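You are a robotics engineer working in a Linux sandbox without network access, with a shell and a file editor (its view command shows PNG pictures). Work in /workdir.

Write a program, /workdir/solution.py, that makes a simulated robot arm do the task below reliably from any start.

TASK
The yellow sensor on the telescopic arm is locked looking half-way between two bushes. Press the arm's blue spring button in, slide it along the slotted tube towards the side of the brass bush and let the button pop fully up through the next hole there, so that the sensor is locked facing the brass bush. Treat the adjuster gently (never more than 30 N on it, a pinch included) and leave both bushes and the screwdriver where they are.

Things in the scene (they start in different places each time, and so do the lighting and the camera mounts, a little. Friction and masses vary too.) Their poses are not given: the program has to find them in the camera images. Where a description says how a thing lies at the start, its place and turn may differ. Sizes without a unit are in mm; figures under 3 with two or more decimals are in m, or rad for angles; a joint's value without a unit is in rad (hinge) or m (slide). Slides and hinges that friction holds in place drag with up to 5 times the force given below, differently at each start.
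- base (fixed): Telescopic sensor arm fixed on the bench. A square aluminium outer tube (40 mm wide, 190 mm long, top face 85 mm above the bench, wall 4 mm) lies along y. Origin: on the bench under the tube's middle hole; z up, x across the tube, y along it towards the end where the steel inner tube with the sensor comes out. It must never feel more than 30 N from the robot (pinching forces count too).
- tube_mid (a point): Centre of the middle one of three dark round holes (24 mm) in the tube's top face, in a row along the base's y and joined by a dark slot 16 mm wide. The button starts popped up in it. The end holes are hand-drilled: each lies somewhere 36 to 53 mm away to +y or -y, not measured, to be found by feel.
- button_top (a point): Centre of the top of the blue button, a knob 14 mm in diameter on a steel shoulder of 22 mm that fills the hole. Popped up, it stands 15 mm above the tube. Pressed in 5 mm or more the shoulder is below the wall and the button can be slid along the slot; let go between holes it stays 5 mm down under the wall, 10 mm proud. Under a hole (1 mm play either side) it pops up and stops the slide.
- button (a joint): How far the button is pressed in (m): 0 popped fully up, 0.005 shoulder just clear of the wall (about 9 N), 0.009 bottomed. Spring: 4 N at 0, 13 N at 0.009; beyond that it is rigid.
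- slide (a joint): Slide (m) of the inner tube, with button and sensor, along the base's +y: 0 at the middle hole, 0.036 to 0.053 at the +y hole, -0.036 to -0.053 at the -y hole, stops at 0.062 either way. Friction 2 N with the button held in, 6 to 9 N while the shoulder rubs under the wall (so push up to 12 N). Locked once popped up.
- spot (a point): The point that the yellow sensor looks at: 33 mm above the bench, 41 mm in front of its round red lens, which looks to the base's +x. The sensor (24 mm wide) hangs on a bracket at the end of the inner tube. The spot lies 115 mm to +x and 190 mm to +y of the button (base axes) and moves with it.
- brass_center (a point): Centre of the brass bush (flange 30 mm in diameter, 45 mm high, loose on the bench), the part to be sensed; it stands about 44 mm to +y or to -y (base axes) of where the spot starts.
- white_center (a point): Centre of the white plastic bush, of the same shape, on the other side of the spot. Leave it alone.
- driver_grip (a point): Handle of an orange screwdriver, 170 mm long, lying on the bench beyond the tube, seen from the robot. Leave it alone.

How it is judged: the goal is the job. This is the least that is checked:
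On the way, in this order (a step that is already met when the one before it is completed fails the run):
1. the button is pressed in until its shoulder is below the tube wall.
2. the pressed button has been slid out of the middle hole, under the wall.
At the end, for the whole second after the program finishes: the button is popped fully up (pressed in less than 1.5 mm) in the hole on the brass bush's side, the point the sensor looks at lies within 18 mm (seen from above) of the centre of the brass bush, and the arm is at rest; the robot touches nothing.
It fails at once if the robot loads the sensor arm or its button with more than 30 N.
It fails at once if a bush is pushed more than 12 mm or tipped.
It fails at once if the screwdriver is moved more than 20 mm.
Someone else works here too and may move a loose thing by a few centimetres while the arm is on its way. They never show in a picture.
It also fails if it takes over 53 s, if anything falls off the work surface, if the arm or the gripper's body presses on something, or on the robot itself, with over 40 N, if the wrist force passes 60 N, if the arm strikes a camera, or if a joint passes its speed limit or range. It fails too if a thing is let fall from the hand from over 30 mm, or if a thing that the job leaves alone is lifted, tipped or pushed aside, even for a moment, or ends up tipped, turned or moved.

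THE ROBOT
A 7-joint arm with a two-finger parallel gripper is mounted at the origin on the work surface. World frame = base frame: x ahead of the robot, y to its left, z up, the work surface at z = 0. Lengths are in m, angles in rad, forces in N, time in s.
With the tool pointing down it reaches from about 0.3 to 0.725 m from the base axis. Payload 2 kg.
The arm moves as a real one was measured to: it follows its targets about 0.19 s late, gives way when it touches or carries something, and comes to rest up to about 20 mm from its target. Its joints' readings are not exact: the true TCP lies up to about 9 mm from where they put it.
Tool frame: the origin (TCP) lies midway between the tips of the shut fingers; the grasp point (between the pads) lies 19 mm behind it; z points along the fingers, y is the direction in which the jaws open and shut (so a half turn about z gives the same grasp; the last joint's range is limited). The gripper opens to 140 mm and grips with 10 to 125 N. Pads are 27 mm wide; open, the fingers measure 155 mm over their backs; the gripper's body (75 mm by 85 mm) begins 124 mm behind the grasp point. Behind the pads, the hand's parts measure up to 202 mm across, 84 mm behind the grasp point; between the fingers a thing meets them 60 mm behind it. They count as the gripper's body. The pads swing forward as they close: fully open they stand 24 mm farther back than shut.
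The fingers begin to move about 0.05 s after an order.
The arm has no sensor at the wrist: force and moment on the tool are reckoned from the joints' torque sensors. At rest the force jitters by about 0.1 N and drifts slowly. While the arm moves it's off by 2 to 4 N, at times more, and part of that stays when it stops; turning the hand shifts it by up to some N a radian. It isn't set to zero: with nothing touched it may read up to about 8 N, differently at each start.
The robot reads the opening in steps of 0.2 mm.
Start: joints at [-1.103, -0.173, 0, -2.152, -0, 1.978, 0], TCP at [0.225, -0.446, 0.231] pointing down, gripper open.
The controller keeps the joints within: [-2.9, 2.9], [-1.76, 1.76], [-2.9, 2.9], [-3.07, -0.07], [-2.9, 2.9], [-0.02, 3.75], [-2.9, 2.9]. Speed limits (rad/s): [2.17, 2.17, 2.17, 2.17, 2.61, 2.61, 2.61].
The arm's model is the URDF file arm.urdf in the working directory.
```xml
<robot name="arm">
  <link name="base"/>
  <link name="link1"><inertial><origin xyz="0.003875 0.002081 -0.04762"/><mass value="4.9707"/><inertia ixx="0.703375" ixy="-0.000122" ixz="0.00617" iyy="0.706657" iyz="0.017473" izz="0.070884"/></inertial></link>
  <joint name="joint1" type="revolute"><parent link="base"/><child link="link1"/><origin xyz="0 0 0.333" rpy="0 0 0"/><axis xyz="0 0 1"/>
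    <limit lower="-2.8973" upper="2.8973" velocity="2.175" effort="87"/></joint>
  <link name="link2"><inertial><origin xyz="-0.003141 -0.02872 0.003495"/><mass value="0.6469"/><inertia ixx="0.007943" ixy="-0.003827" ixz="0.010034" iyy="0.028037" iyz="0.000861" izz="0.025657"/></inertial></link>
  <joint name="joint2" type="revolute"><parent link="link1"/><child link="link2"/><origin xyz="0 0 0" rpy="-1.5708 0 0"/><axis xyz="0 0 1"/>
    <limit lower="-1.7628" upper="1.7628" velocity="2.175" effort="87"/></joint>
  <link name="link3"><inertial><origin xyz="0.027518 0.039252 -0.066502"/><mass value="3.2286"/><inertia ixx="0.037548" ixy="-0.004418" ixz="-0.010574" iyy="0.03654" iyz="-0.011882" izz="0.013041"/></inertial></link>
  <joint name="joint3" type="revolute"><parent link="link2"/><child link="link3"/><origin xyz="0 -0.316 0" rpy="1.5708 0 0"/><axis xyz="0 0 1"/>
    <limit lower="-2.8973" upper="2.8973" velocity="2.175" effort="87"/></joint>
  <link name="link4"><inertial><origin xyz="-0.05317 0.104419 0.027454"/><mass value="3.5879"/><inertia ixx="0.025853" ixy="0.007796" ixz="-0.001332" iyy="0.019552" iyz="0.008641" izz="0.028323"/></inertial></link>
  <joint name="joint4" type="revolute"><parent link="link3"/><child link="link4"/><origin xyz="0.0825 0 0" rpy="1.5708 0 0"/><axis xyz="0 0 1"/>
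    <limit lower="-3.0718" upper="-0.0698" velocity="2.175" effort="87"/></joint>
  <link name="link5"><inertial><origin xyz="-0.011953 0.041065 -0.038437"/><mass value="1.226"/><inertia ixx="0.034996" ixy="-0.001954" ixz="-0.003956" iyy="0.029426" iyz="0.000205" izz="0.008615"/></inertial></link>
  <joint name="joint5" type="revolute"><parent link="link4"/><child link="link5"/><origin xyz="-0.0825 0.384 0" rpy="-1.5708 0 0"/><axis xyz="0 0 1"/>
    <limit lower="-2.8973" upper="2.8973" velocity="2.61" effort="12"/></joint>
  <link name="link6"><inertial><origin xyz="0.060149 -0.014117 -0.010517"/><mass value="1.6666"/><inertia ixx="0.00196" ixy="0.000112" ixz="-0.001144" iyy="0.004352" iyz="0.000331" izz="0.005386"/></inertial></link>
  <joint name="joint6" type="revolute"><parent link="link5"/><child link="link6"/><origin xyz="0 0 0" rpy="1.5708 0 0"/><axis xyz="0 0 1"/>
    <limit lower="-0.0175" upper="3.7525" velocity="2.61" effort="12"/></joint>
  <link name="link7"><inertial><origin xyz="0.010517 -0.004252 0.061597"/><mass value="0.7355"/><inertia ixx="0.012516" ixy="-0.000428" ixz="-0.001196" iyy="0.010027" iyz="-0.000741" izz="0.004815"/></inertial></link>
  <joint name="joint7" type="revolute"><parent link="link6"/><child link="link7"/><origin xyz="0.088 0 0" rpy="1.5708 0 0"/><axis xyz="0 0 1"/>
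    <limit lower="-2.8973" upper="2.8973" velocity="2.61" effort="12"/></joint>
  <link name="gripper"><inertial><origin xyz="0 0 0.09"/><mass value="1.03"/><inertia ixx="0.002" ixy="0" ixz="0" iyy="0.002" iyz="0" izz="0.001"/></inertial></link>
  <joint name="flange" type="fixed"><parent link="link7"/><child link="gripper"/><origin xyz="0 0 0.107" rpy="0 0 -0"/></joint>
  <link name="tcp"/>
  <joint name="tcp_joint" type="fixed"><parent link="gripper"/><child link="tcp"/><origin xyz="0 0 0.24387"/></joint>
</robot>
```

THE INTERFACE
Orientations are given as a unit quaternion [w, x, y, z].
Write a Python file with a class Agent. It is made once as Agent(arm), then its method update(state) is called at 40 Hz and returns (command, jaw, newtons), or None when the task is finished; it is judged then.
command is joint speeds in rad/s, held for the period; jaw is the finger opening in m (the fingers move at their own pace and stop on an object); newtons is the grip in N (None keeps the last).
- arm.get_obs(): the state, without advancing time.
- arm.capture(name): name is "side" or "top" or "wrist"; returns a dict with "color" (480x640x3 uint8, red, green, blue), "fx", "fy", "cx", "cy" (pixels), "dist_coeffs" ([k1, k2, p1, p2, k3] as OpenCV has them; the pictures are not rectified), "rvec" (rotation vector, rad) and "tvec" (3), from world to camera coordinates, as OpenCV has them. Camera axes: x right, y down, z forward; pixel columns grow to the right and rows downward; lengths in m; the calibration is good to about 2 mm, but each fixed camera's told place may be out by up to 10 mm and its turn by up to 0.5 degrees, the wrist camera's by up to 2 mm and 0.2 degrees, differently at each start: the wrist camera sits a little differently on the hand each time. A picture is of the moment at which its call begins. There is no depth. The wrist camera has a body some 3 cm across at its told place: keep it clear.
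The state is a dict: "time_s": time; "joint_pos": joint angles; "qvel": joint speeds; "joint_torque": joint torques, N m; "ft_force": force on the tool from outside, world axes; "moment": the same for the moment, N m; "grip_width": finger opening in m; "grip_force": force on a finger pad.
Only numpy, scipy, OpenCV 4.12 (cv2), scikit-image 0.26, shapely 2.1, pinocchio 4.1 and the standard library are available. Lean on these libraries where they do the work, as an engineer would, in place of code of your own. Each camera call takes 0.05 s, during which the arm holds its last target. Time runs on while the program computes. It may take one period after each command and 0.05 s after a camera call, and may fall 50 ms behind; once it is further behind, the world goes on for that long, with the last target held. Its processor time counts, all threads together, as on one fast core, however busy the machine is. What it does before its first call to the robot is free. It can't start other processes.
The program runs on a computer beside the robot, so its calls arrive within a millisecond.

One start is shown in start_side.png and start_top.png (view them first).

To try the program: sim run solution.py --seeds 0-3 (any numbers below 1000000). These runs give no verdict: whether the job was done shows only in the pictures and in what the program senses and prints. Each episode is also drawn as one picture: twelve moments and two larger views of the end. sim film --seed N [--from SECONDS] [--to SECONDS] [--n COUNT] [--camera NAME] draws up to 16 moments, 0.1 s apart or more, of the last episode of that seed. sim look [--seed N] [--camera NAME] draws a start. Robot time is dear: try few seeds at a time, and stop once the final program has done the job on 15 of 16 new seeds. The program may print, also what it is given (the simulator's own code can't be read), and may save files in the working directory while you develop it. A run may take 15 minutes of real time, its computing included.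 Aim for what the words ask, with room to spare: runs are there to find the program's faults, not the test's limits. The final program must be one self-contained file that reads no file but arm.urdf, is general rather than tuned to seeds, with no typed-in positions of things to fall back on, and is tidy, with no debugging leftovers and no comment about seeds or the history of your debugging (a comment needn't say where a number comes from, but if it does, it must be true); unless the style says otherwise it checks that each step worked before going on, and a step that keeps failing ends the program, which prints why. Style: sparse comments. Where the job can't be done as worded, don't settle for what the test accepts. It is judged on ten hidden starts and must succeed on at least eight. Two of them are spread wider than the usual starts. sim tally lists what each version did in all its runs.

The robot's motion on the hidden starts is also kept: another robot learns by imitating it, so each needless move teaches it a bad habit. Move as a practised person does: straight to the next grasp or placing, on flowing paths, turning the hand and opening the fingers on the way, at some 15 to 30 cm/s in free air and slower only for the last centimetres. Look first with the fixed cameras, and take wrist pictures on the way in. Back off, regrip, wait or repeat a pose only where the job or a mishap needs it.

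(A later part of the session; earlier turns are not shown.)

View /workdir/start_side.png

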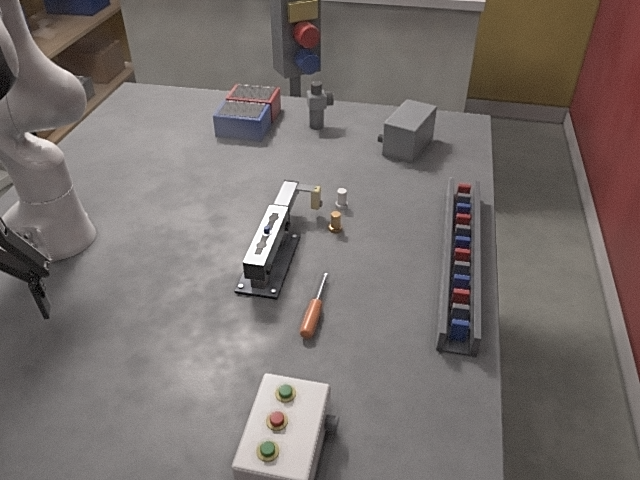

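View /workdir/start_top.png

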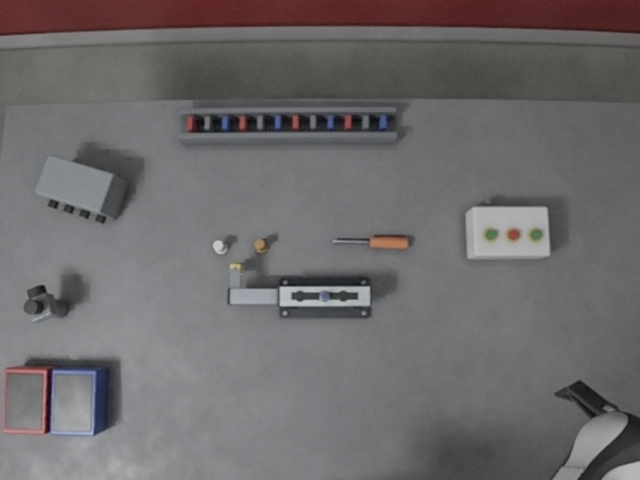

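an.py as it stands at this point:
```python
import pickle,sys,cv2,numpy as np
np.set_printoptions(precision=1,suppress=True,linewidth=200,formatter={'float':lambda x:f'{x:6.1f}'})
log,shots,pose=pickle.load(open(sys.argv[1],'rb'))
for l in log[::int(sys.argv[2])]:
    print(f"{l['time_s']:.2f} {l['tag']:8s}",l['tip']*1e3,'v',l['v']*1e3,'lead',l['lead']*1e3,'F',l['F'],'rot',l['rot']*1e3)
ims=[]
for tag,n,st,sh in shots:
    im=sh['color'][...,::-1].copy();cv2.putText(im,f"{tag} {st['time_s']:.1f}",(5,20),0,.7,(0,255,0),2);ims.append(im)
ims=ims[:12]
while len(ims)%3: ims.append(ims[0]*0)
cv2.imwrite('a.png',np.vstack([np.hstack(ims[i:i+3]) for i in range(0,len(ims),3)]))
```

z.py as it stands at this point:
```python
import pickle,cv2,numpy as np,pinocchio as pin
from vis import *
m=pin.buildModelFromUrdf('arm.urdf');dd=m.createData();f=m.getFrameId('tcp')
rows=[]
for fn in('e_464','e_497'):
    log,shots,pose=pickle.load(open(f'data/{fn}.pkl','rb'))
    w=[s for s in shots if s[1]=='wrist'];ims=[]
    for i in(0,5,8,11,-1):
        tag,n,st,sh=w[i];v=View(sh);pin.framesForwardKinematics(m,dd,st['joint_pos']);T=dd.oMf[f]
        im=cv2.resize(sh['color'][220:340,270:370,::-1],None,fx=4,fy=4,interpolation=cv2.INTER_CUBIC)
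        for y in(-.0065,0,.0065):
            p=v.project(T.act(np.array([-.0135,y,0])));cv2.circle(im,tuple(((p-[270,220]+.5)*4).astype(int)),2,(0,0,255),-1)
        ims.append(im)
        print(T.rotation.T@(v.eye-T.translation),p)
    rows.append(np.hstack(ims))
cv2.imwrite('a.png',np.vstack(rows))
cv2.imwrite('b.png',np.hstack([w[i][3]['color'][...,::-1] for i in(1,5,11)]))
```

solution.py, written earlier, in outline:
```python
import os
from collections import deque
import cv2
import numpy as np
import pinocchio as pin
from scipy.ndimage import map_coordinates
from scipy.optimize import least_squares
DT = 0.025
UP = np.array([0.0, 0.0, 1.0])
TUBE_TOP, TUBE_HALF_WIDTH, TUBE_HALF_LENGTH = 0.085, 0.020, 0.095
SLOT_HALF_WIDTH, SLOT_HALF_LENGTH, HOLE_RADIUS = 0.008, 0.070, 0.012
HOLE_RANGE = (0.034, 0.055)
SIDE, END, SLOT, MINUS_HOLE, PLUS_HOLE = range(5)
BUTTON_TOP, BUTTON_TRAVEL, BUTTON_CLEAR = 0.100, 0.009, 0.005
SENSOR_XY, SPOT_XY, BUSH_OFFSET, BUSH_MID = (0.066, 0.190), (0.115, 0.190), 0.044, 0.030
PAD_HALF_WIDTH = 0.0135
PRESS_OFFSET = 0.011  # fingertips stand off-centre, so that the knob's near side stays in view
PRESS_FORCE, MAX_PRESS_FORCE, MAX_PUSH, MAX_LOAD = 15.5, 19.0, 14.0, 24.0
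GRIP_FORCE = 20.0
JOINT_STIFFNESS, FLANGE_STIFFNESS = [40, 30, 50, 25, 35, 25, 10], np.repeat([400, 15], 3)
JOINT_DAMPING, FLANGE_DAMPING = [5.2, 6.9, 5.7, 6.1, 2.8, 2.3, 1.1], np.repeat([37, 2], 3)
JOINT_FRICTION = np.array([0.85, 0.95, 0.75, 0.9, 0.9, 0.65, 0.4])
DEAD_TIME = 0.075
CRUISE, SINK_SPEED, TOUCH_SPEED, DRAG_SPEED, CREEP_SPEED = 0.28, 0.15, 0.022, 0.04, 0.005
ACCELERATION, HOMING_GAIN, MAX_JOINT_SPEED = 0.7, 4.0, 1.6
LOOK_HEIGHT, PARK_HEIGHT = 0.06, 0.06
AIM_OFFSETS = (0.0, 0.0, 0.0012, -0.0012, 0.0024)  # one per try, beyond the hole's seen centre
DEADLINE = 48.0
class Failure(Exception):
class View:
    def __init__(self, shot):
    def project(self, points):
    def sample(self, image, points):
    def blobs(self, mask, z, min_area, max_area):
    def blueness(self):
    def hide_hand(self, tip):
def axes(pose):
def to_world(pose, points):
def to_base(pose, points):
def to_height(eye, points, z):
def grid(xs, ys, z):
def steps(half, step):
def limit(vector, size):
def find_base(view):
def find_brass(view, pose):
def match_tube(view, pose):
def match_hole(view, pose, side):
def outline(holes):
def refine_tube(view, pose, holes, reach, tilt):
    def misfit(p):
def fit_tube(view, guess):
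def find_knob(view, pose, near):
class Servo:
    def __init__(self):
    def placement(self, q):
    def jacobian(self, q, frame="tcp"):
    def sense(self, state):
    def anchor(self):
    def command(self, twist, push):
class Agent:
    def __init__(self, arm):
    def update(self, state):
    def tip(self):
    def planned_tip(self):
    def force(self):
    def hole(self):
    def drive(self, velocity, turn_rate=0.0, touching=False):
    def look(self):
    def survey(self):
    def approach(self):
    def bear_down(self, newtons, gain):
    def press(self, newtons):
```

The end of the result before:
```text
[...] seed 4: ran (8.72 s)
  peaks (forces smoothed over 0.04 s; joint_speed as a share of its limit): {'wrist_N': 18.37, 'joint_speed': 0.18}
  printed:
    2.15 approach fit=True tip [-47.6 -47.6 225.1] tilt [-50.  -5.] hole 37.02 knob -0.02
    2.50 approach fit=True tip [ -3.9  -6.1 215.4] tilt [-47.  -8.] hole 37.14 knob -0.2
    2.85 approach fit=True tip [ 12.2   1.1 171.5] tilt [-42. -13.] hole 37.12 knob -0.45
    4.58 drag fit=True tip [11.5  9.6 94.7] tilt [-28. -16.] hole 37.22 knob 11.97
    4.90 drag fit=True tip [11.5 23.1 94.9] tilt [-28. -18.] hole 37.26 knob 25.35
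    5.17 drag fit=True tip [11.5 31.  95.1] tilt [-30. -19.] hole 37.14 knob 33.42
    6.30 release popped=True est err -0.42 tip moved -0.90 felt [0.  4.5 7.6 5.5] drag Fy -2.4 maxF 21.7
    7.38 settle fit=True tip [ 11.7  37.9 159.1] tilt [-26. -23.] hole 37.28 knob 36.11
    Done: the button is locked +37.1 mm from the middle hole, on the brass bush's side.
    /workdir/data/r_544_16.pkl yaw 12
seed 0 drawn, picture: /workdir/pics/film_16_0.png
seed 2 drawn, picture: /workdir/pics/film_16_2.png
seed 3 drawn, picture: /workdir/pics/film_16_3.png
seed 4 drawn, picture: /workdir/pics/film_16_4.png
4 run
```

```bash
cd /workdir; python3 an.py data/r_544_16.pkl 1 | awk '$1>5.1 && $1<6.6' | cut -c1-175; python3 an.py data/r_468_-38.pkl 3| cut -c1-175 | awk '$1>1.5'
cat > z.py <<'E'
import pickle,cv2,glob,sys,numpy as np
from solution import *
rows=[]
for fn in sys.argv[1:]:
    log,shots,pose=pickle.load(open(fn,'rb'));w=[s for s in shots if s[1]=='wrist'];ims=[]
    sv=Servo()
    for i in(2,3,-2,-1):
        tag,n,st,sh=w[i];v=View(sh);v.hide_hand(sv.placement(st['joint_pos']).act(np.array([-.0135,0,0])));p,h=fit_tube(v,pose)
        y0=min(log,key=lambda l:abs(l['time_s']-st['time_s']))['knob'];k=find_knob(v,p,y0)
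        P=to_world(p,grid(steps(.016,.0001),k+steps(.022,.0001),.091));px=v.project(P).astype(np.float32)
        im=cv2.remap(v.rgb[...,::-1],px[...,0],px[...,1],2)
        for x in(150,290): cv2.line(im,(x,0),(x,60),(0,0,255));cv2.line(im,(x,200),(x,320),(0,0,255))
        ims.append(im)
    rows.append(np.hstack(ims))
cv2.imwrite('a.png',np.vstack(rows))
E
python3 z.py data/r_544_16.pkl data/r_468_-38.pkl data/r_453_-67.pkl data/r_601_-95.pkl
```

View /workdir/a.png

```text
5.12 drag     [  11.8   30.2   95.1] v [  -0.1   18.5   -0.6] lead [  -1.0    1.9   -5.2] F [  -3.9   -1.5   16.0] rot [ -15.2    5.2   -5.3]
5.15 drag     [  11.8   30.6   95.1] v [   0.8   15.7    0.3] lead [  -1.0    1.8   -5.2] F [  -4.4   -1.4   16.0] rot [ -15.2    5.1   -5.4]
5.17 drag     [  11.5   31.0   95.1] v [  -0.7   13.4   -0.1] lead [  -1.0    1.7   -5.2] F [  -4.2   -1.5   16.5] rot [ -13.7    6.5   -4.9]
5.25 drag     [  11.5   31.8   95.1] v [   0.3    8.0    0.4] lead [  -1.0    1.7   -5.3] F [  -4.2   -2.1   17.2] rot [ -13.6    6.6   -5.0]
5.28 drag     [  11.5   32.0   95.1] v [   0.6    6.4    0.3] lead [  -1.0    1.7   -5.3] F [  -4.2   -3.1   17.9] rot [ -13.6    6.6   -5.0]
5.30 drag     [  11.5   32.1   95.1] v [   0.1    4.8    0.2] lead [  -1.0    1.8   -5.3] F [  -3.9   -3.2   18.3] rot [ -13.6    6.6   -5.0]
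5.33 drag     [  11.5   32.2   95.1] v [  -0.1    3.3   -0.2] lead [  -1.0    1.9   -5.3] F [  -3.9   -2.9   18.0] rot [ -13.6    6.6   -4.9]
5.35 drag     [  11.6   32.3   95.2] v [   0.3    2.8    0.0] lead [  -1.0    2.0   -5.3] F [  -4.0   -3.0   17.6] rot [ -13.6    6.6   -4.9]
5.38 drag     [  11.6   32.4   95.2] v [  -0.2    2.0    0.0] lead [  -1.1    2.1   -5.3] F [  -4.0   -2.8   17.4] rot [ -13.6    6.6   -4.8]
5.40 drag     [  11.6   32.4   95.2] v [   0.1    2.8    0.0] lead [  -1.0    2.2   -5.3] F [  -3.9   -2.3   17.4] rot [ -13.6    6.6   -4.7]
5.42 drag     [  11.6   32.5   95.2] v [   0.2    2.5    0.6] lead [  -1.1    2.3   -5.3] F [  -3.9   -2.2   17.5] rot [ -13.6    6.6   -4.6]
5.45 drag     [  11.6   32.6   95.2] v [   0.5    3.5    0.3] lead [  -1.1    2.4   -5.3] F [  -3.9   -2.3   17.3] rot [ -13.6    6.6   -4.4]
5.47 drag     [  11.6   32.7   95.2] v [   0.5    3.1    0.6] lead [  -1.1    2.4   -5.3] F [  -3.6   -2.5   17.2] rot [ -13.6    6.6   -4.3]
5.50 drag     [  11.6   32.8   95.2] v [  -0.1    3.9   -0.2] lead [  -1.1    2.5   -5.3] F [  -3.5   -2.7   17.3] rot [ -13.5    6.6   -4.1]
5.53 drag     [  11.6   32.9   95.2] v [   0.3    4.9    0.4] lead [  -1.1    2.5   -5.3] F [  -3.9   -2.9   17.2] rot [ -13.5    6.6   -3.9]
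5.55 drag     [  11.6   33.0   95.2] v [   0.1    6.0    0.1] lead [  -1.1    2.5   -5.3] F [  -4.2   -2.8   16.9] rot [ -13.5    6.6   -3.6]
5.58 drag     [  11.6   33.2   95.2] v [   0.5    5.4    0.7] lead [  -1.1    2.5   -5.3] F [  -4.2   -2.5   16.4] rot [ -13.5    6.7   -3.4]
5.60 drag     [  11.6   33.3   95.2] v [   0.3    6.2    0.6] lead [  -1.1    2.5   -5.3] F [  -4.2   -2.2   15.9] rot [ -13.5    6.7   -3.1]
5.62 drag     [  11.6   33.5   95.2] v [  -0.3    5.9   -0.3] lead [  -1.1    2.4   -5.3] F [  -4.3   -1.9   15.6] rot [ -13.4    6.7   -2.9]
5.65 drag     [  11.6   33.6   95.2] v [   0.6    5.7    0.5] lead [  -1.1    2.4   -5.3] F [  -4.4   -2.2   15.3] rot [ -13.4    6.7   -2.6]
5.67 drag     [  11.6   33.7   95.2] v [   0.9    5.7    0.7] lead [  -1.1    2.4   -5.3] F [  -4.5   -2.4   15.5] rot [ -13.4    6.7   -2.4]
5.70 drag     [  11.6   33.9   95.2] v [   0.3    5.2    0.5] lead [  -1.1    2.4   -5.4] F [  -4.2   -2.2   15.7] rot [ -13.4    6.7   -2.2]
5.72 drag     [  11.6   34.0   95.2] v [  -0.0    5.7    0.0] lead [  -1.1    2.4   -5.4] F [  -4.1   -2.1   15.7] rot [ -13.4    6.7   -2.0]
5.75 drag     [  11.6   34.1   95.2] v [  -0.2    6.0   -0.3] lead [  -1.1    2.4   -5.4] F [  -4.4   -1.8   15.6] rot [ -13.4    6.8   -1.8]
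5.78 release  [  11.6   34.3   95.2] v [   0.2    4.8    0.2] lead [   0.0    0.0    0.0] F [  -4.6   -1.8   15.2] rot [ -13.4    6.8   -1.7]
5.80 release  [  11.6   34.4   95.3] v [   0.1    4.9    0.2] lead [  -0.0   -0.1   -0.0] F [  -4.6   -1.8   14.9] rot [ -13.4    6.8   -1.6]
5.83 release  [  11.6   34.5   95.3] v [  -0.0    4.8    0.0] lead [  -0.0   -0.2   -0.0] F [  -4.4   -2.0   15.1] rot [ -13.3    6.8   -1.5]
5.85 release  [  11.6   34.6   95.3] v [   0.0    4.2    0.0] lead [  -0.0   -0.3   -0.0] F [  -4.2   -2.2   15.4] rot [ -13.3    6.8   -1.4]
5.88 release  [  11.6   34.6   95.3] v [  -1.9   -2.5    1.8] lead [   0.0   -0.4   -0.1] F [  -3.8   -1.9   14.7] rot [ -13.4    6.8   -1.4]
5.90 release  [  11.6   34.6   95.4] v [   0.0   -0.4    0.5] lead [   0.0   -0.3   -0.1] F [  -3.5   -1.5   13.0] rot [ -13.5    6.8   -1.4]
5.92 release  [  11.6   34.6   95.4] v [   0.6    0.8    1.0] lead [   0.0   -0.3   -0.1] F [  -3.5   -1.4   11.9] rot [ -13.5    6.8   -1.4]
5.95 release  [  11.6   34.6   95.4] v [   1.2   -1.8    3.4] lead [  -0.0   -0.3   -0.2] F [  -3.7   -1.3   11.6] rot [ -13.6    6.7   -1.4]
5.97 release  [  11.7   34.5   95.5] v [   0.3   -1.2    4.8] lead [  -0.0   -0.2   -0.1] F [  -3.6   -1.3   11.6] rot [ -13.8    6.5   -1.4]
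6.00 release  [  11.7   34.5   95.7] v [   0.1   -1.6    7.4] lead [  -0.1   -0.2    0.0] F [  -3.5   -0.7   11.2] rot [ -14.0    6.4   -1.4]
6.03 release  [  11.7   34.4   96.0] v [   0.2   -3.5   10.5] lead [  -0.1   -0.1    0.2] F [  -3.4    0.3   10.5] rot [ -14.4    6.2   -1.5]
6.05 release  [  11.7   34.2   96.3] v [  -1.2   -5.0   16.9] lead [  -0.1    0.1    0.3] F [  -2.7    1.2    9.8] rot [ -14.9    6.1   -1.5]
6.08 release  [  11.7   34.1   96.8] v [  -0.4   -6.7   25.2] lead [  -0.0    0.2    0.3] F [  -2.3    0.9    9.0] rot [ -15.7    5.9   -1.5]
6.10 release  [  11.7   33.9   97.6] v [   0.5   -5.4   34.0] lead [  -0.0    0.4    0.0] F [  -2.5    0.5    8.5] rot [ -16.5    5.7   -1.6]
6.12 release  [  11.7   33.8   98.5] v [   0.4   -2.6   39.4] lead [  -0.0    0.5   -0.4] F [  -2.9    0.8    8.0] rot [ -17.2    5.5   -2.1]
6.15 release  [  11.7   33.7   99.5] v [  -0.0   -1.5   42.2] lead [  -0.1    0.5   -0.9] F [  -2.9    0.5    6.9] rot [ -17.7    5.4   -2.8]
6.17 release  [  11.7   33.7  100.5] v [   2.8   -6.4   30.0] lead [  -0.0    0.6   -1.3] F [  -1.1    0.3    3.0] rot [ -18.3    5.2   -3.3]
6.20 release  [  11.9   33.5  101.2] v [  20.8   -9.2   28.6] lead [  -0.3    0.8   -1.4] F [   0.5    0.3    0.0] rot [ -19.1    4.3   -3.4]
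6.22 release  [  12.2   33.3  101.7] v [  16.0   -3.2   19.9] lead [  -0.6    1.0   -1.4] F [  -0.6    0.2    4.5] rot [ -19.7    3.3   -3.5]
6.25 release  [  12.4   33.3  102.3] v [  -1.6    2.5   23.1] lead [  -0.8    1.0   -1.4] F [  -1.7    0.7    7.6] rot [ -19.8    2.7   -3.9]
6.28 release  [  12.4   33.4  102.9] v [  -1.8    2.0   24.5] lead [  -0.7    0.9   -1.5] F [  -1.8    0.5    5.5] rot [ -19.7    3.0   -4.2]
6.30 rise     [  12.4   33.4  103.5] v [   1.4    0.9   24.7] lead [  -0.7    0.9   -1.6] F [  -2.4    0.0    4.6] rot [ -19.6    3.0   -4.4]
6.33 rise     [  12.4   33.4  104.1] v [  -0.4    0.9   21.5] lead [  -0.7    0.9   -1.2] F [  -2.6   -0.6    4.2] rot [ -19.5    3.1   -4.6]
6.35 rise     [  12.3   33.4  104.6] v [   0.7   -0.2   19.4] lead [  -0.7    0.9   -0.2] F [  -2.4   -1.5    3.5] rot [ -19.5    3.1   -4.7]
6.38 rise     [  12.4   33.4  105.0] v [   2.4   -2.5   11.5] lead [  -0.8    0.9    1.2] F [  -2.0   -1.6    1.9] rot [ -19.5    2.9   -4.6]
6.40 rise     [  12.5   33.4  105.3] v [   2.9   -0.5   10.2] lead [  -0.9    0.9    3.2] F [  -1.6   -1.8    0.0] rot [ -19.6    2.4   -4.4]
6.42 rise     [  12.6   33.4  105.6] v [   2.0    0.8   16.3] lead [  -1.0    0.9    5.6] F [  -1.6   -1.4   -0.6] rot [ -19.6    2.1   -4.1]
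6.45 rise     [  12.6   33.4  106.2] v [   0.9    0.9   27.8] lead [  -1.1    0.9    8.1] F [  -1.1   -0.1   -1.5] rot [ -19.4    2.0   -3.9]
6.47 rise     [  12.7   33.5  107.1] v [   0.3    1.9   41.5] lead [  -1.1    0.9   10.6] F [  -0.8    0.3   -2.4] rot [ -19.2    2.0   -3.7]
6.50 rise     [  12.7   33.5  108.3] v [   0.7    3.4   57.9] lead [  -1.1    0.9   12.8] F [  -0.9   -0.7   -1.9] rot [ -18.8    2.2   -3.5]
6.53 rise     [  12.7   33.6  109.9] v [   0.6    2.8   73.7] lead [  -1.1    0.8   14.7] F [  -0.7   -0.2   -1.0] rot [ -18.3    2.5   -3.3]
6.55 rise     [  12.7   33.6  112.0] v [   0.6    2.3   87.8] lead [  -1.1    0.8   16.4] F [  -0.8    0.4   -1.2] rot [ -17.8    2.8   -3.1]
6.58 rise     [  12.7   33.7  114.3] v [   1.8    2.6  100.3] lead [  -1.2    0.7   17.6] F [  -1.1    0.1   -2.0] rot [ -17.2    3.2   -3.0]
1.55 approach [-119.8  -87.5  225.4] v [ 225.4  158.2    1.8] lead [  28.9   20.2    0.6] F [  -3.5    1.0   -2.4] rot [   0.9    0.3 -347.8]
1.62 approach [-103.0  -75.8  225.7] v [ 223.5  154.6    3.8] lead [  28.5   19.6    0.4] F [  -3.1    1.7   -3.1] rot [   0.8    0.3 -287.9]
1.70 approach [ -86.4  -64.3  225.9] v [ 218.5  150.5    3.8] lead [  27.8   18.7    0.1] F [  -4.7    0.7   -2.2] rot [   1.0    0.5 -231.9]
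1.77 approach [ -70.4  -53.3  226.2] v [ 208.8  143.9    3.1] lead [  26.6   17.5   -0.2] F [  -4.3    1.1   -2.9] rot [   1.2    0.8 -180.5]
1.85 approach [ -48.8  -44.2  223.2] v [ 188.9  133.3    9.6] lead [  24.4   16.5    0.4] F [  -3.5    0.1   -2.1] rot [  60.3   10.4 -113.8]
1.98 approach [ -27.4  -28.9  224.1] v [ 140.3  101.1    3.5] lead [  22.7   15.0   -2.9] F [  -2.5    1.7   -2.4] rot [  60.5   10.2  -55.8]
2.05 approach [ -17.4  -21.8  223.3] v [ 140.4   91.8  -28.8] lead [  21.9   14.7   -6.9] F [  -4.1   -0.8   -2.2] rot [  58.5    8.3  -32.6]
2.12 approach [  -6.9  -14.8  219.5] v [ 137.9   96.5  -65.8] lead [  18.1   12.7  -10.4] F [  -5.3   -0.0   -2.8] rot [  48.8    5.4  -17.9]
2.20 approach [   1.1   -8.2  213.4] v [ 117.3   89.8  -96.3] lead [  12.0    8.8  -13.2] F [  -4.4    1.6   -2.0] rot [  38.2    6.1  -14.0]
2.33 approach [  11.2    1.0  199.2] v [  36.6   57.1 -115.4] lead [   3.7    1.9  -15.9] F [  -3.8    1.2   -3.0] rot [  23.1    5.5   -6.7]
2.40 approach [  13.2    3.3  190.6] v [  24.0    3.6 -121.5] lead [   1.0   -0.8  -18.3] F [  -4.5    1.7   -2.2] rot [  17.8    5.6   -4.7]
2.48 approach [  14.5    3.1  180.5] v [   9.9   -3.4 -145.0] lead [  -1.2   -1.2  -19.4] F [  -4.4    0.3   -2.1] rot [  10.7    2.5   -3.3]
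2.55 approach [  15.0    3.0  169.2] v [   1.4    1.5 -155.9] lead [  -2.3   -1.6  -19.3] F [  -4.1   -0.1   -1.6] rot [   5.9    0.4   -1.4]
2.67 approach [  13.2    2.1  149.7] v [  -8.8    5.4 -149.2] lead [  -3.1   -2.5  -17.5] F [  -4.5    0.7   -3.1] rot [  -6.1    1.0   -3.1]
2.75 approach [  12.6    2.4  139.9] v [   1.9   -6.3 -115.6] lead [  -2.5   -2.8  -15.9] F [  -5.3    0.1   -2.8] rot [  -4.9    1.7   -2.2]
2.83 approach [  13.0    1.4  131.7] v [   4.4  -14.6 -103.1] lead [  -2.7   -1.8  -13.9] F [  -4.9   -0.6   -2.2] rot [  -6.1   -0.8   -1.1]
2.90 approach [  13.0    0.5  124.4] v [  -3.9   -9.4  -91.2] lead [  -2.5   -0.7  -11.3] F [  -3.7    0.1   -2.9] rot [  -6.5   -2.4   -0.1]
2.98 approach [  12.5   -0.1  118.1] v [  -8.7   -6.4  -77.5] lead [  -1.9   -0.1   -8.6] F [  -4.1    0.7   -2.3] rot [  -5.7   -2.6    0.6]
3.05 approach [  11.8   -0.5  112.8] v [  -8.9   -3.7  -62.8] lead [  -1.1    0.4   -6.1] F [  -3.4   -0.6   -3.6] rot [  -4.5   -2.2    0.9]
3.12 approach [  11.2   -0.7  108.6] v [  -6.7   -1.3  -48.9] lead [  -0.4    0.6   -4.1] F [  -4.8   -0.4   -3.3] rot [  -3.1   -1.7    0.8]
3.20 approach [  10.9   -0.7  105.5] v [  -2.3    1.9  -35.7] lead [   0.0    0.7   -2.5] F [  -4.9    0.1   -2.4] rot [  -1.8   -1.2    0.6]
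3.27 press    [  10.9   -0.4  103.2] v [   2.3    4.5  -24.2] lead [   0.1    0.4   -1.6] F [  -0.2    0.4    1.1] rot [  -0.4   -1.0    0.3]
3.35 press    [  11.1   -0.1  101.8] v [   2.5   -0.5  -10.8] lead [  -0.2    0.1   -1.5] F [  -1.0    0.4    1.8] rot [   1.0   -1.0    0.3]
3.42 press    [  11.0   -0.1  101.5] v [   0.5   -0.1   -0.2] lead [  -0.1    0.1   -2.8] F [  -1.6    0.9    4.3] rot [   0.7   -0.5    0.3]
3.50 press    [  11.0   -0.1  101.1] v [  -1.2    1.4  -11.9] lead [  -0.0    0.1   -4.1] F [  -1.4    1.8    5.5] rot [   0.4   -0.1   -0.1]
3.58 press    [  10.9    0.0   99.7] v [  -0.2    2.1  -24.0] lead [   0.0   -0.1   -4.3] F [  -0.9    1.9    5.7] rot [   0.1   -0.0   -0.3]
3.65 press    [  10.9    0.2   97.7] v [   0.2    2.2  -28.4] lead [   0.1   -0.2   -4.0] F [  -0.5    0.2    6.7] rot [   0.2    0.0   -0.4]
3.73 press    [  10.9    0.4   95.5] v [   0.3    1.6  -27.6] lead [   0.1   -0.4   -3.4] F [  -0.1    0.9    9.0] rot [   0.7    0.3   -0.5]
3.80 press    [  10.9    0.5   93.5] v [   0.3    1.3  -24.4] lead [   0.1   -0.5   -2.6] F [  -0.6    0.0   11.7] rot [   1.3    0.6   -0.6]
3.88 drag     [  11.1    0.5   92.4] v [   0.9   -4.9    5.4] lead [  -0.1   -0.1   -1.8] F [  -3.0    0.9   18.8] rot [   1.4    0.6   -0.6]
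3.95 drag     [  11.0    0.5   92.4] v [   0.1    3.0   -1.0] lead [  -0.1    2.0   -1.9] F [  -3.0    0.9   17.2] rot [   1.3    0.6   -0.4]
4.03 drag     [  10.8    1.1   92.4] v [  -1.1    9.8    0.9] lead [   0.2    4.1   -1.9] F [  -0.6   -1.6   14.6] rot [   0.4    1.0    0.1]
4.10 drag     [  10.7    2.3   92.5] v [   0.0   23.0    1.4] lead [   0.2    5.8   -2.0] F [   0.1   -2.4   14.3] rot [  -1.2    1.0    0.0]
4.17 drag     [  10.8    4.6   92.6] v [   0.7   36.0    1.4] lead [   0.1    6.5   -2.1] F [   0.3   -2.2   15.3] rot [  -2.3    1.7    0.2]
4.25 drag     [  10.9    7.6   92.7] v [   0.5   43.4    2.7] lead [   0.1    6.5   -2.2] F [   0.7   -4.1   16.3] rot [  -2.9    2.1    0.4]
4.33 drag     [  10.9   11.1   92.9] v [   0.5   47.8    2.2] lead [   0.0    6.0   -2.4] F [  -0.9   -2.7   14.5] rot [  -3.1    2.3    0.6]
4.40 drag     [  10.9   14.6   93.0] v [  -0.4   45.9    2.2] lead [   0.0    5.5   -2.6] F [  -0.9   -2.9   15.4] rot [  -3.3    2.5    0.9]
4.47 drag     [  10.9   18.0   93.2] v [   0.3   43.2    2.0] lead [   0.0    5.2   -2.7] F [  -0.0   -3.4   16.0] rot [  -3.5    2.6    1.1]
4.55 drag     [  10.9   21.1   93.4] v [   0.2   40.2    1.9] lead [  -0.0    5.0   -2.9] F [  -0.5   -3.2   16.6] rot [  -3.6    2.7    1.1]
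4.62 drag     [  11.0   24.0   93.5] v [   0.3   38.4    1.9] lead [  -0.1    5.1   -3.0] F [  -0.8   -2.8   16.1] rot [  -3.7    2.7    1.1]
4.70 drag     [  11.0   26.9   93.6] v [   0.5   38.0    2.1] lead [  -0.1    5.2   -3.2] F [  -0.1   -2.1   16.4] rot [  -3.8    2.7    1.0]
4.83 drag     [   9.9   28.7   93.2] v [   0.5   34.8    2.0] lead [  -0.1    5.5   -3.5] F [  -0.4   -2.3   15.7] rot [ -20.6    3.5   -3.9]
4.90 drag     [   9.9   31.3   93.2] v [   0.4   33.9    0.6] lead [  -0.1    5.9   -3.6] F [  -0.4   -2.4   15.4] rot [ -20.7    3.4   -3.9]
4.97 drag     [  10.0   34.1   93.3] v [   0.3   39.5    1.2] lead [  -0.2    6.1   -3.7] F [  -1.2   -2.6   15.6] rot [ -20.6    3.3   -4.1]
5.05 drag     [  10.0   37.2   93.4] v [   0.4   43.8    1.2] lead [  -0.3    5.9   -3.8] F [  -0.6   -3.1   17.0] rot [ -20.6    3.1   -4.2]
5.17 drag     [   9.6   42.5   94.1] v [  -0.1   38.3    1.3] lead [  -0.3    4.4   -3.9] F [  -1.8   -2.5   17.2] rot [ -15.4    2.0   -2.8]
5.25 drag     [   9.6   44.9   94.2] v [  -0.1   25.2    1.1] lead [  -0.3    3.6   -4.0] F [  -0.5   -2.8   16.5] rot [ -15.7    2.0   -2.7]
5.33 drag     [   9.7   46.4   94.3] v [  -0.2   14.5    0.3] lead [  -0.4    3.1   -4.1] F [   0.5   -1.9   14.5] rot [ -15.9    2.0   -2.7]
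5.45 drag     [   9.6   47.4   94.4] v [   0.2    2.9    0.1] lead [  -0.4    3.4   -4.1] F [  -0.9   -2.8   16.2] rot [ -16.8    0.8   -2.4]
5.53 drag     [   9.6   47.5   94.4] v [   0.2   -0.0   -0.1] lead [  -0.4    4.0   -4.2] F [  -0.8   -3.0   15.9] rot [ -16.9    0.8   -2.2]
5.60 drag     [   9.6   47.6   94.4] v [   0.1    2.3   -0.3] lead [  -0.5    4.6   -4.2] F [  -1.1   -2.9   16.2] rot [ -16.9    0.9   -2.0]
5.67 drag     [   9.6   47.8   94.4] v [   0.2    3.9    0.5] lead [  -0.5    5.0   -4.2] F [  -1.6   -3.0   16.6] rot [ -17.0    0.9   -1.3]
5.75 drag     [   9.7   48.2   94.4] v [   0.2    6.0    0.2] lead [  -0.5    5.1   -4.2] F [  -0.8   -3.6   16.7] rot [ -17.4    1.0   -0.5]
5.83 drag     [   9.7   48.7   94.4] v [   0.2    5.7   -0.0] lead [  -0.5    5.1   -4.2] F [  -1.5   -2.1   16.2] rot [ -17.7    1.1    0.4]
5.90 drag     [   9.7   49.1   94.5] v [   0.4    3.5    0.2] lead [  -0.6    5.1   -4.2] F [  -1.1   -2.6   16.4] rot [ -17.9    1.2    1.3]
5.97 drag     [   9.7   49.3   94.5] v [   0.5    2.2    0.4] lead [  -0.6    5.3   -4.2] F [  -1.3   -3.2   16.5] rot [ -18.1    1.2    1.8]
6.05 drag     [   9.7   49.4   94.5] v [  -0.6    1.3   -0.2] lead [  -0.6    5.5   -4.2] F [  -1.5   -2.5   16.4] rot [ -18.2    1.3    2.1]
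6.12 drag     [   9.8   49.5   94.5] v [   0.5    2.0    0.6] lead [  -0.6    5.8   -4.2] F [  -1.2   -2.1   15.8] rot [ -18.3    1.3    2.5]
6.20 drag     [   9.8   49.8   94.5] v [  -0.1    3.4    0.0] lead [  -0.6    5.9   -4.3] F [  -0.9   -2.6   16.1] rot [ -18.5    1.3    3.0]
6.28 drag     [   9.8   50.0   94.5] v [   0.2    4.1    0.2] lead [  -0.6    6.0   -4.3] F [  -1.2   -2.8   15.7] rot [ -18.7    1.4    3.3]
6.35 release  [   9.8   50.4   94.5] v [   1.0    5.2    0.4] lead [   0.0   -0.2   -0.0] F [  -0.9   -2.3   16.2] rot [ -18.9    1.5    3.6]
6.42 release  [   9.8   50.4   94.7] v [   0.2   -1.5   -0.0] lead [  -0.0   -0.3   -0.1] F [  -0.9   -2.0   13.6] rot [ -19.3    1.3    3.7]
6.50 release  [   9.8   50.3   94.7] v [  -0.5   -2.5    2.5] lead [  -0.0   -0.1   -0.0] F [  -0.7   -1.1   12.6] rot [ -19.4    1.2    3.4]
6.58 release  [  10.0   50.0   95.2] v [   1.4   -5.6   11.1] lead [  -0.2    0.1    0.7] F [  -1.5    0.4   11.9] rot [ -20.4    0.5    3.4]
6.65 release  [   9.9   49.6   96.9] v [   0.6   -7.9   33.5] lead [  -0.1    0.6    0.5] F [  -1.1    2.3   10.4] rot [ -22.3    0.6    3.2]
6.72 release  [  10.0   49.2   99.7] v [  -0.0   -1.5   36.8] lead [  -0.2    0.9   -0.6] F [  -0.3    2.5    7.3] rot [ -24.0    0.9    2.0]
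6.80 release  [  10.0   49.1  102.2] v [  -0.6   -1.9   28.8] lead [  -0.2    1.1   -1.5] F [  -2.1    2.7    5.3] rot [ -25.2    0.9    0.6]
6.88 rise     [  10.0   49.0  104.0] v [  -0.4   -0.5   19.9] lead [  -0.2    1.2   -0.4] F [  -0.8    2.7    3.2] rot [ -26.1    0.7   -0.1]
6.95 rise     [  10.2   48.7  105.1] v [   2.6   -0.9   17.8] lead [  -0.4    1.5    5.4] F [  -0.4    0.9    0.0] rot [ -27.2   -0.4    0.3]
7.03 rise     [  10.2   48.8  107.8] v [  -1.6    1.7   58.2] lead [  -0.4    1.5   12.6] F [  -0.7    0.1   -2.7] rot [ -26.8   -0.7    1.0]
7.10 rise     [  10.1   48.9  113.9] v [  -1.5    2.3   99.3] lead [  -0.3    1.4   17.4] F [  -0.0    1.2   -0.6] rot [ -25.1   -0.1    1.6]
7.17 rise     [   9.9   49.1  122.2] v [  -1.2    2.0  119.9] lead [  -0.2    1.3   18.6] F [  -0.5    0.0   -0.5] rot [ -22.7    0.9    2.1]
7.25 rise     [   9.8   49.3  131.1] v [  -1.3    4.1  113.5] lead [  -0.1    1.1   16.9] F [  -0.5   -0.7   -1.0] rot [ -19.9    1.9    2.6]
7.33 rise     [   9.8   49.6  138.9] v [  -0.6    5.3   92.9] lead [  -0.1    0.8   14.2] F [  -0.7   -0.8   -0.5] rot [ -17.4    2.8    3.2]
7.40 rise     [   9.8   50.1  145.1] v [   0.2    6.0   72.5] lead [  -0.0    0.4   11.4] F [  -0.1   -0.2    0.4] rot [ -15.5    3.4    3.7]
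7.47 settle   [   9.8   50.5  149.9] v [   0.1    4.6   56.4] lead [  -0.1   -0.1    8.6] F [   0.6   -0.7   -0.8] rot [ -14.5    3.5    4.1]
7.55 settle   [   9.8   50.7  153.6] v [  -0.7    1.2   41.8] lead [  -0.1   -0.3    5.6] F [   0.7    0.9    0.3] rot [ -14.7    3.5    4.0]
7.62 settle   [   9.6   50.7  156.0] v [  -2.9   -2.8   23.9] lead [   0.1   -0.2    3.3] F [   1.1    0.5   -0.7] rot [ -16.4    3.6    4.0]
7.70 settle   [   9.3   50.4  157.4] v [  -3.3   -2.8   15.6] lead [   0.4   -0.0    2.0] F [   0.6    1.0   -0.6] rot [ -18.3    3.4    3.9]
7.78 settle   [   9.2   50.2  158.4] v [   0.2   -3.7   12.0] lead [   0.5    0.2    1.0] F [   1.0    1.0   -0.8] rot [ -20.0    2.8    3.8]
7.85 settle   [   9.2   50.0  159.1] v [  -0.4   -1.8    6.4] lead [   0.5    0.4    0.4] F [   0.4    0.3   -0.2] rot [ -21.1    2.3    3.8]
```

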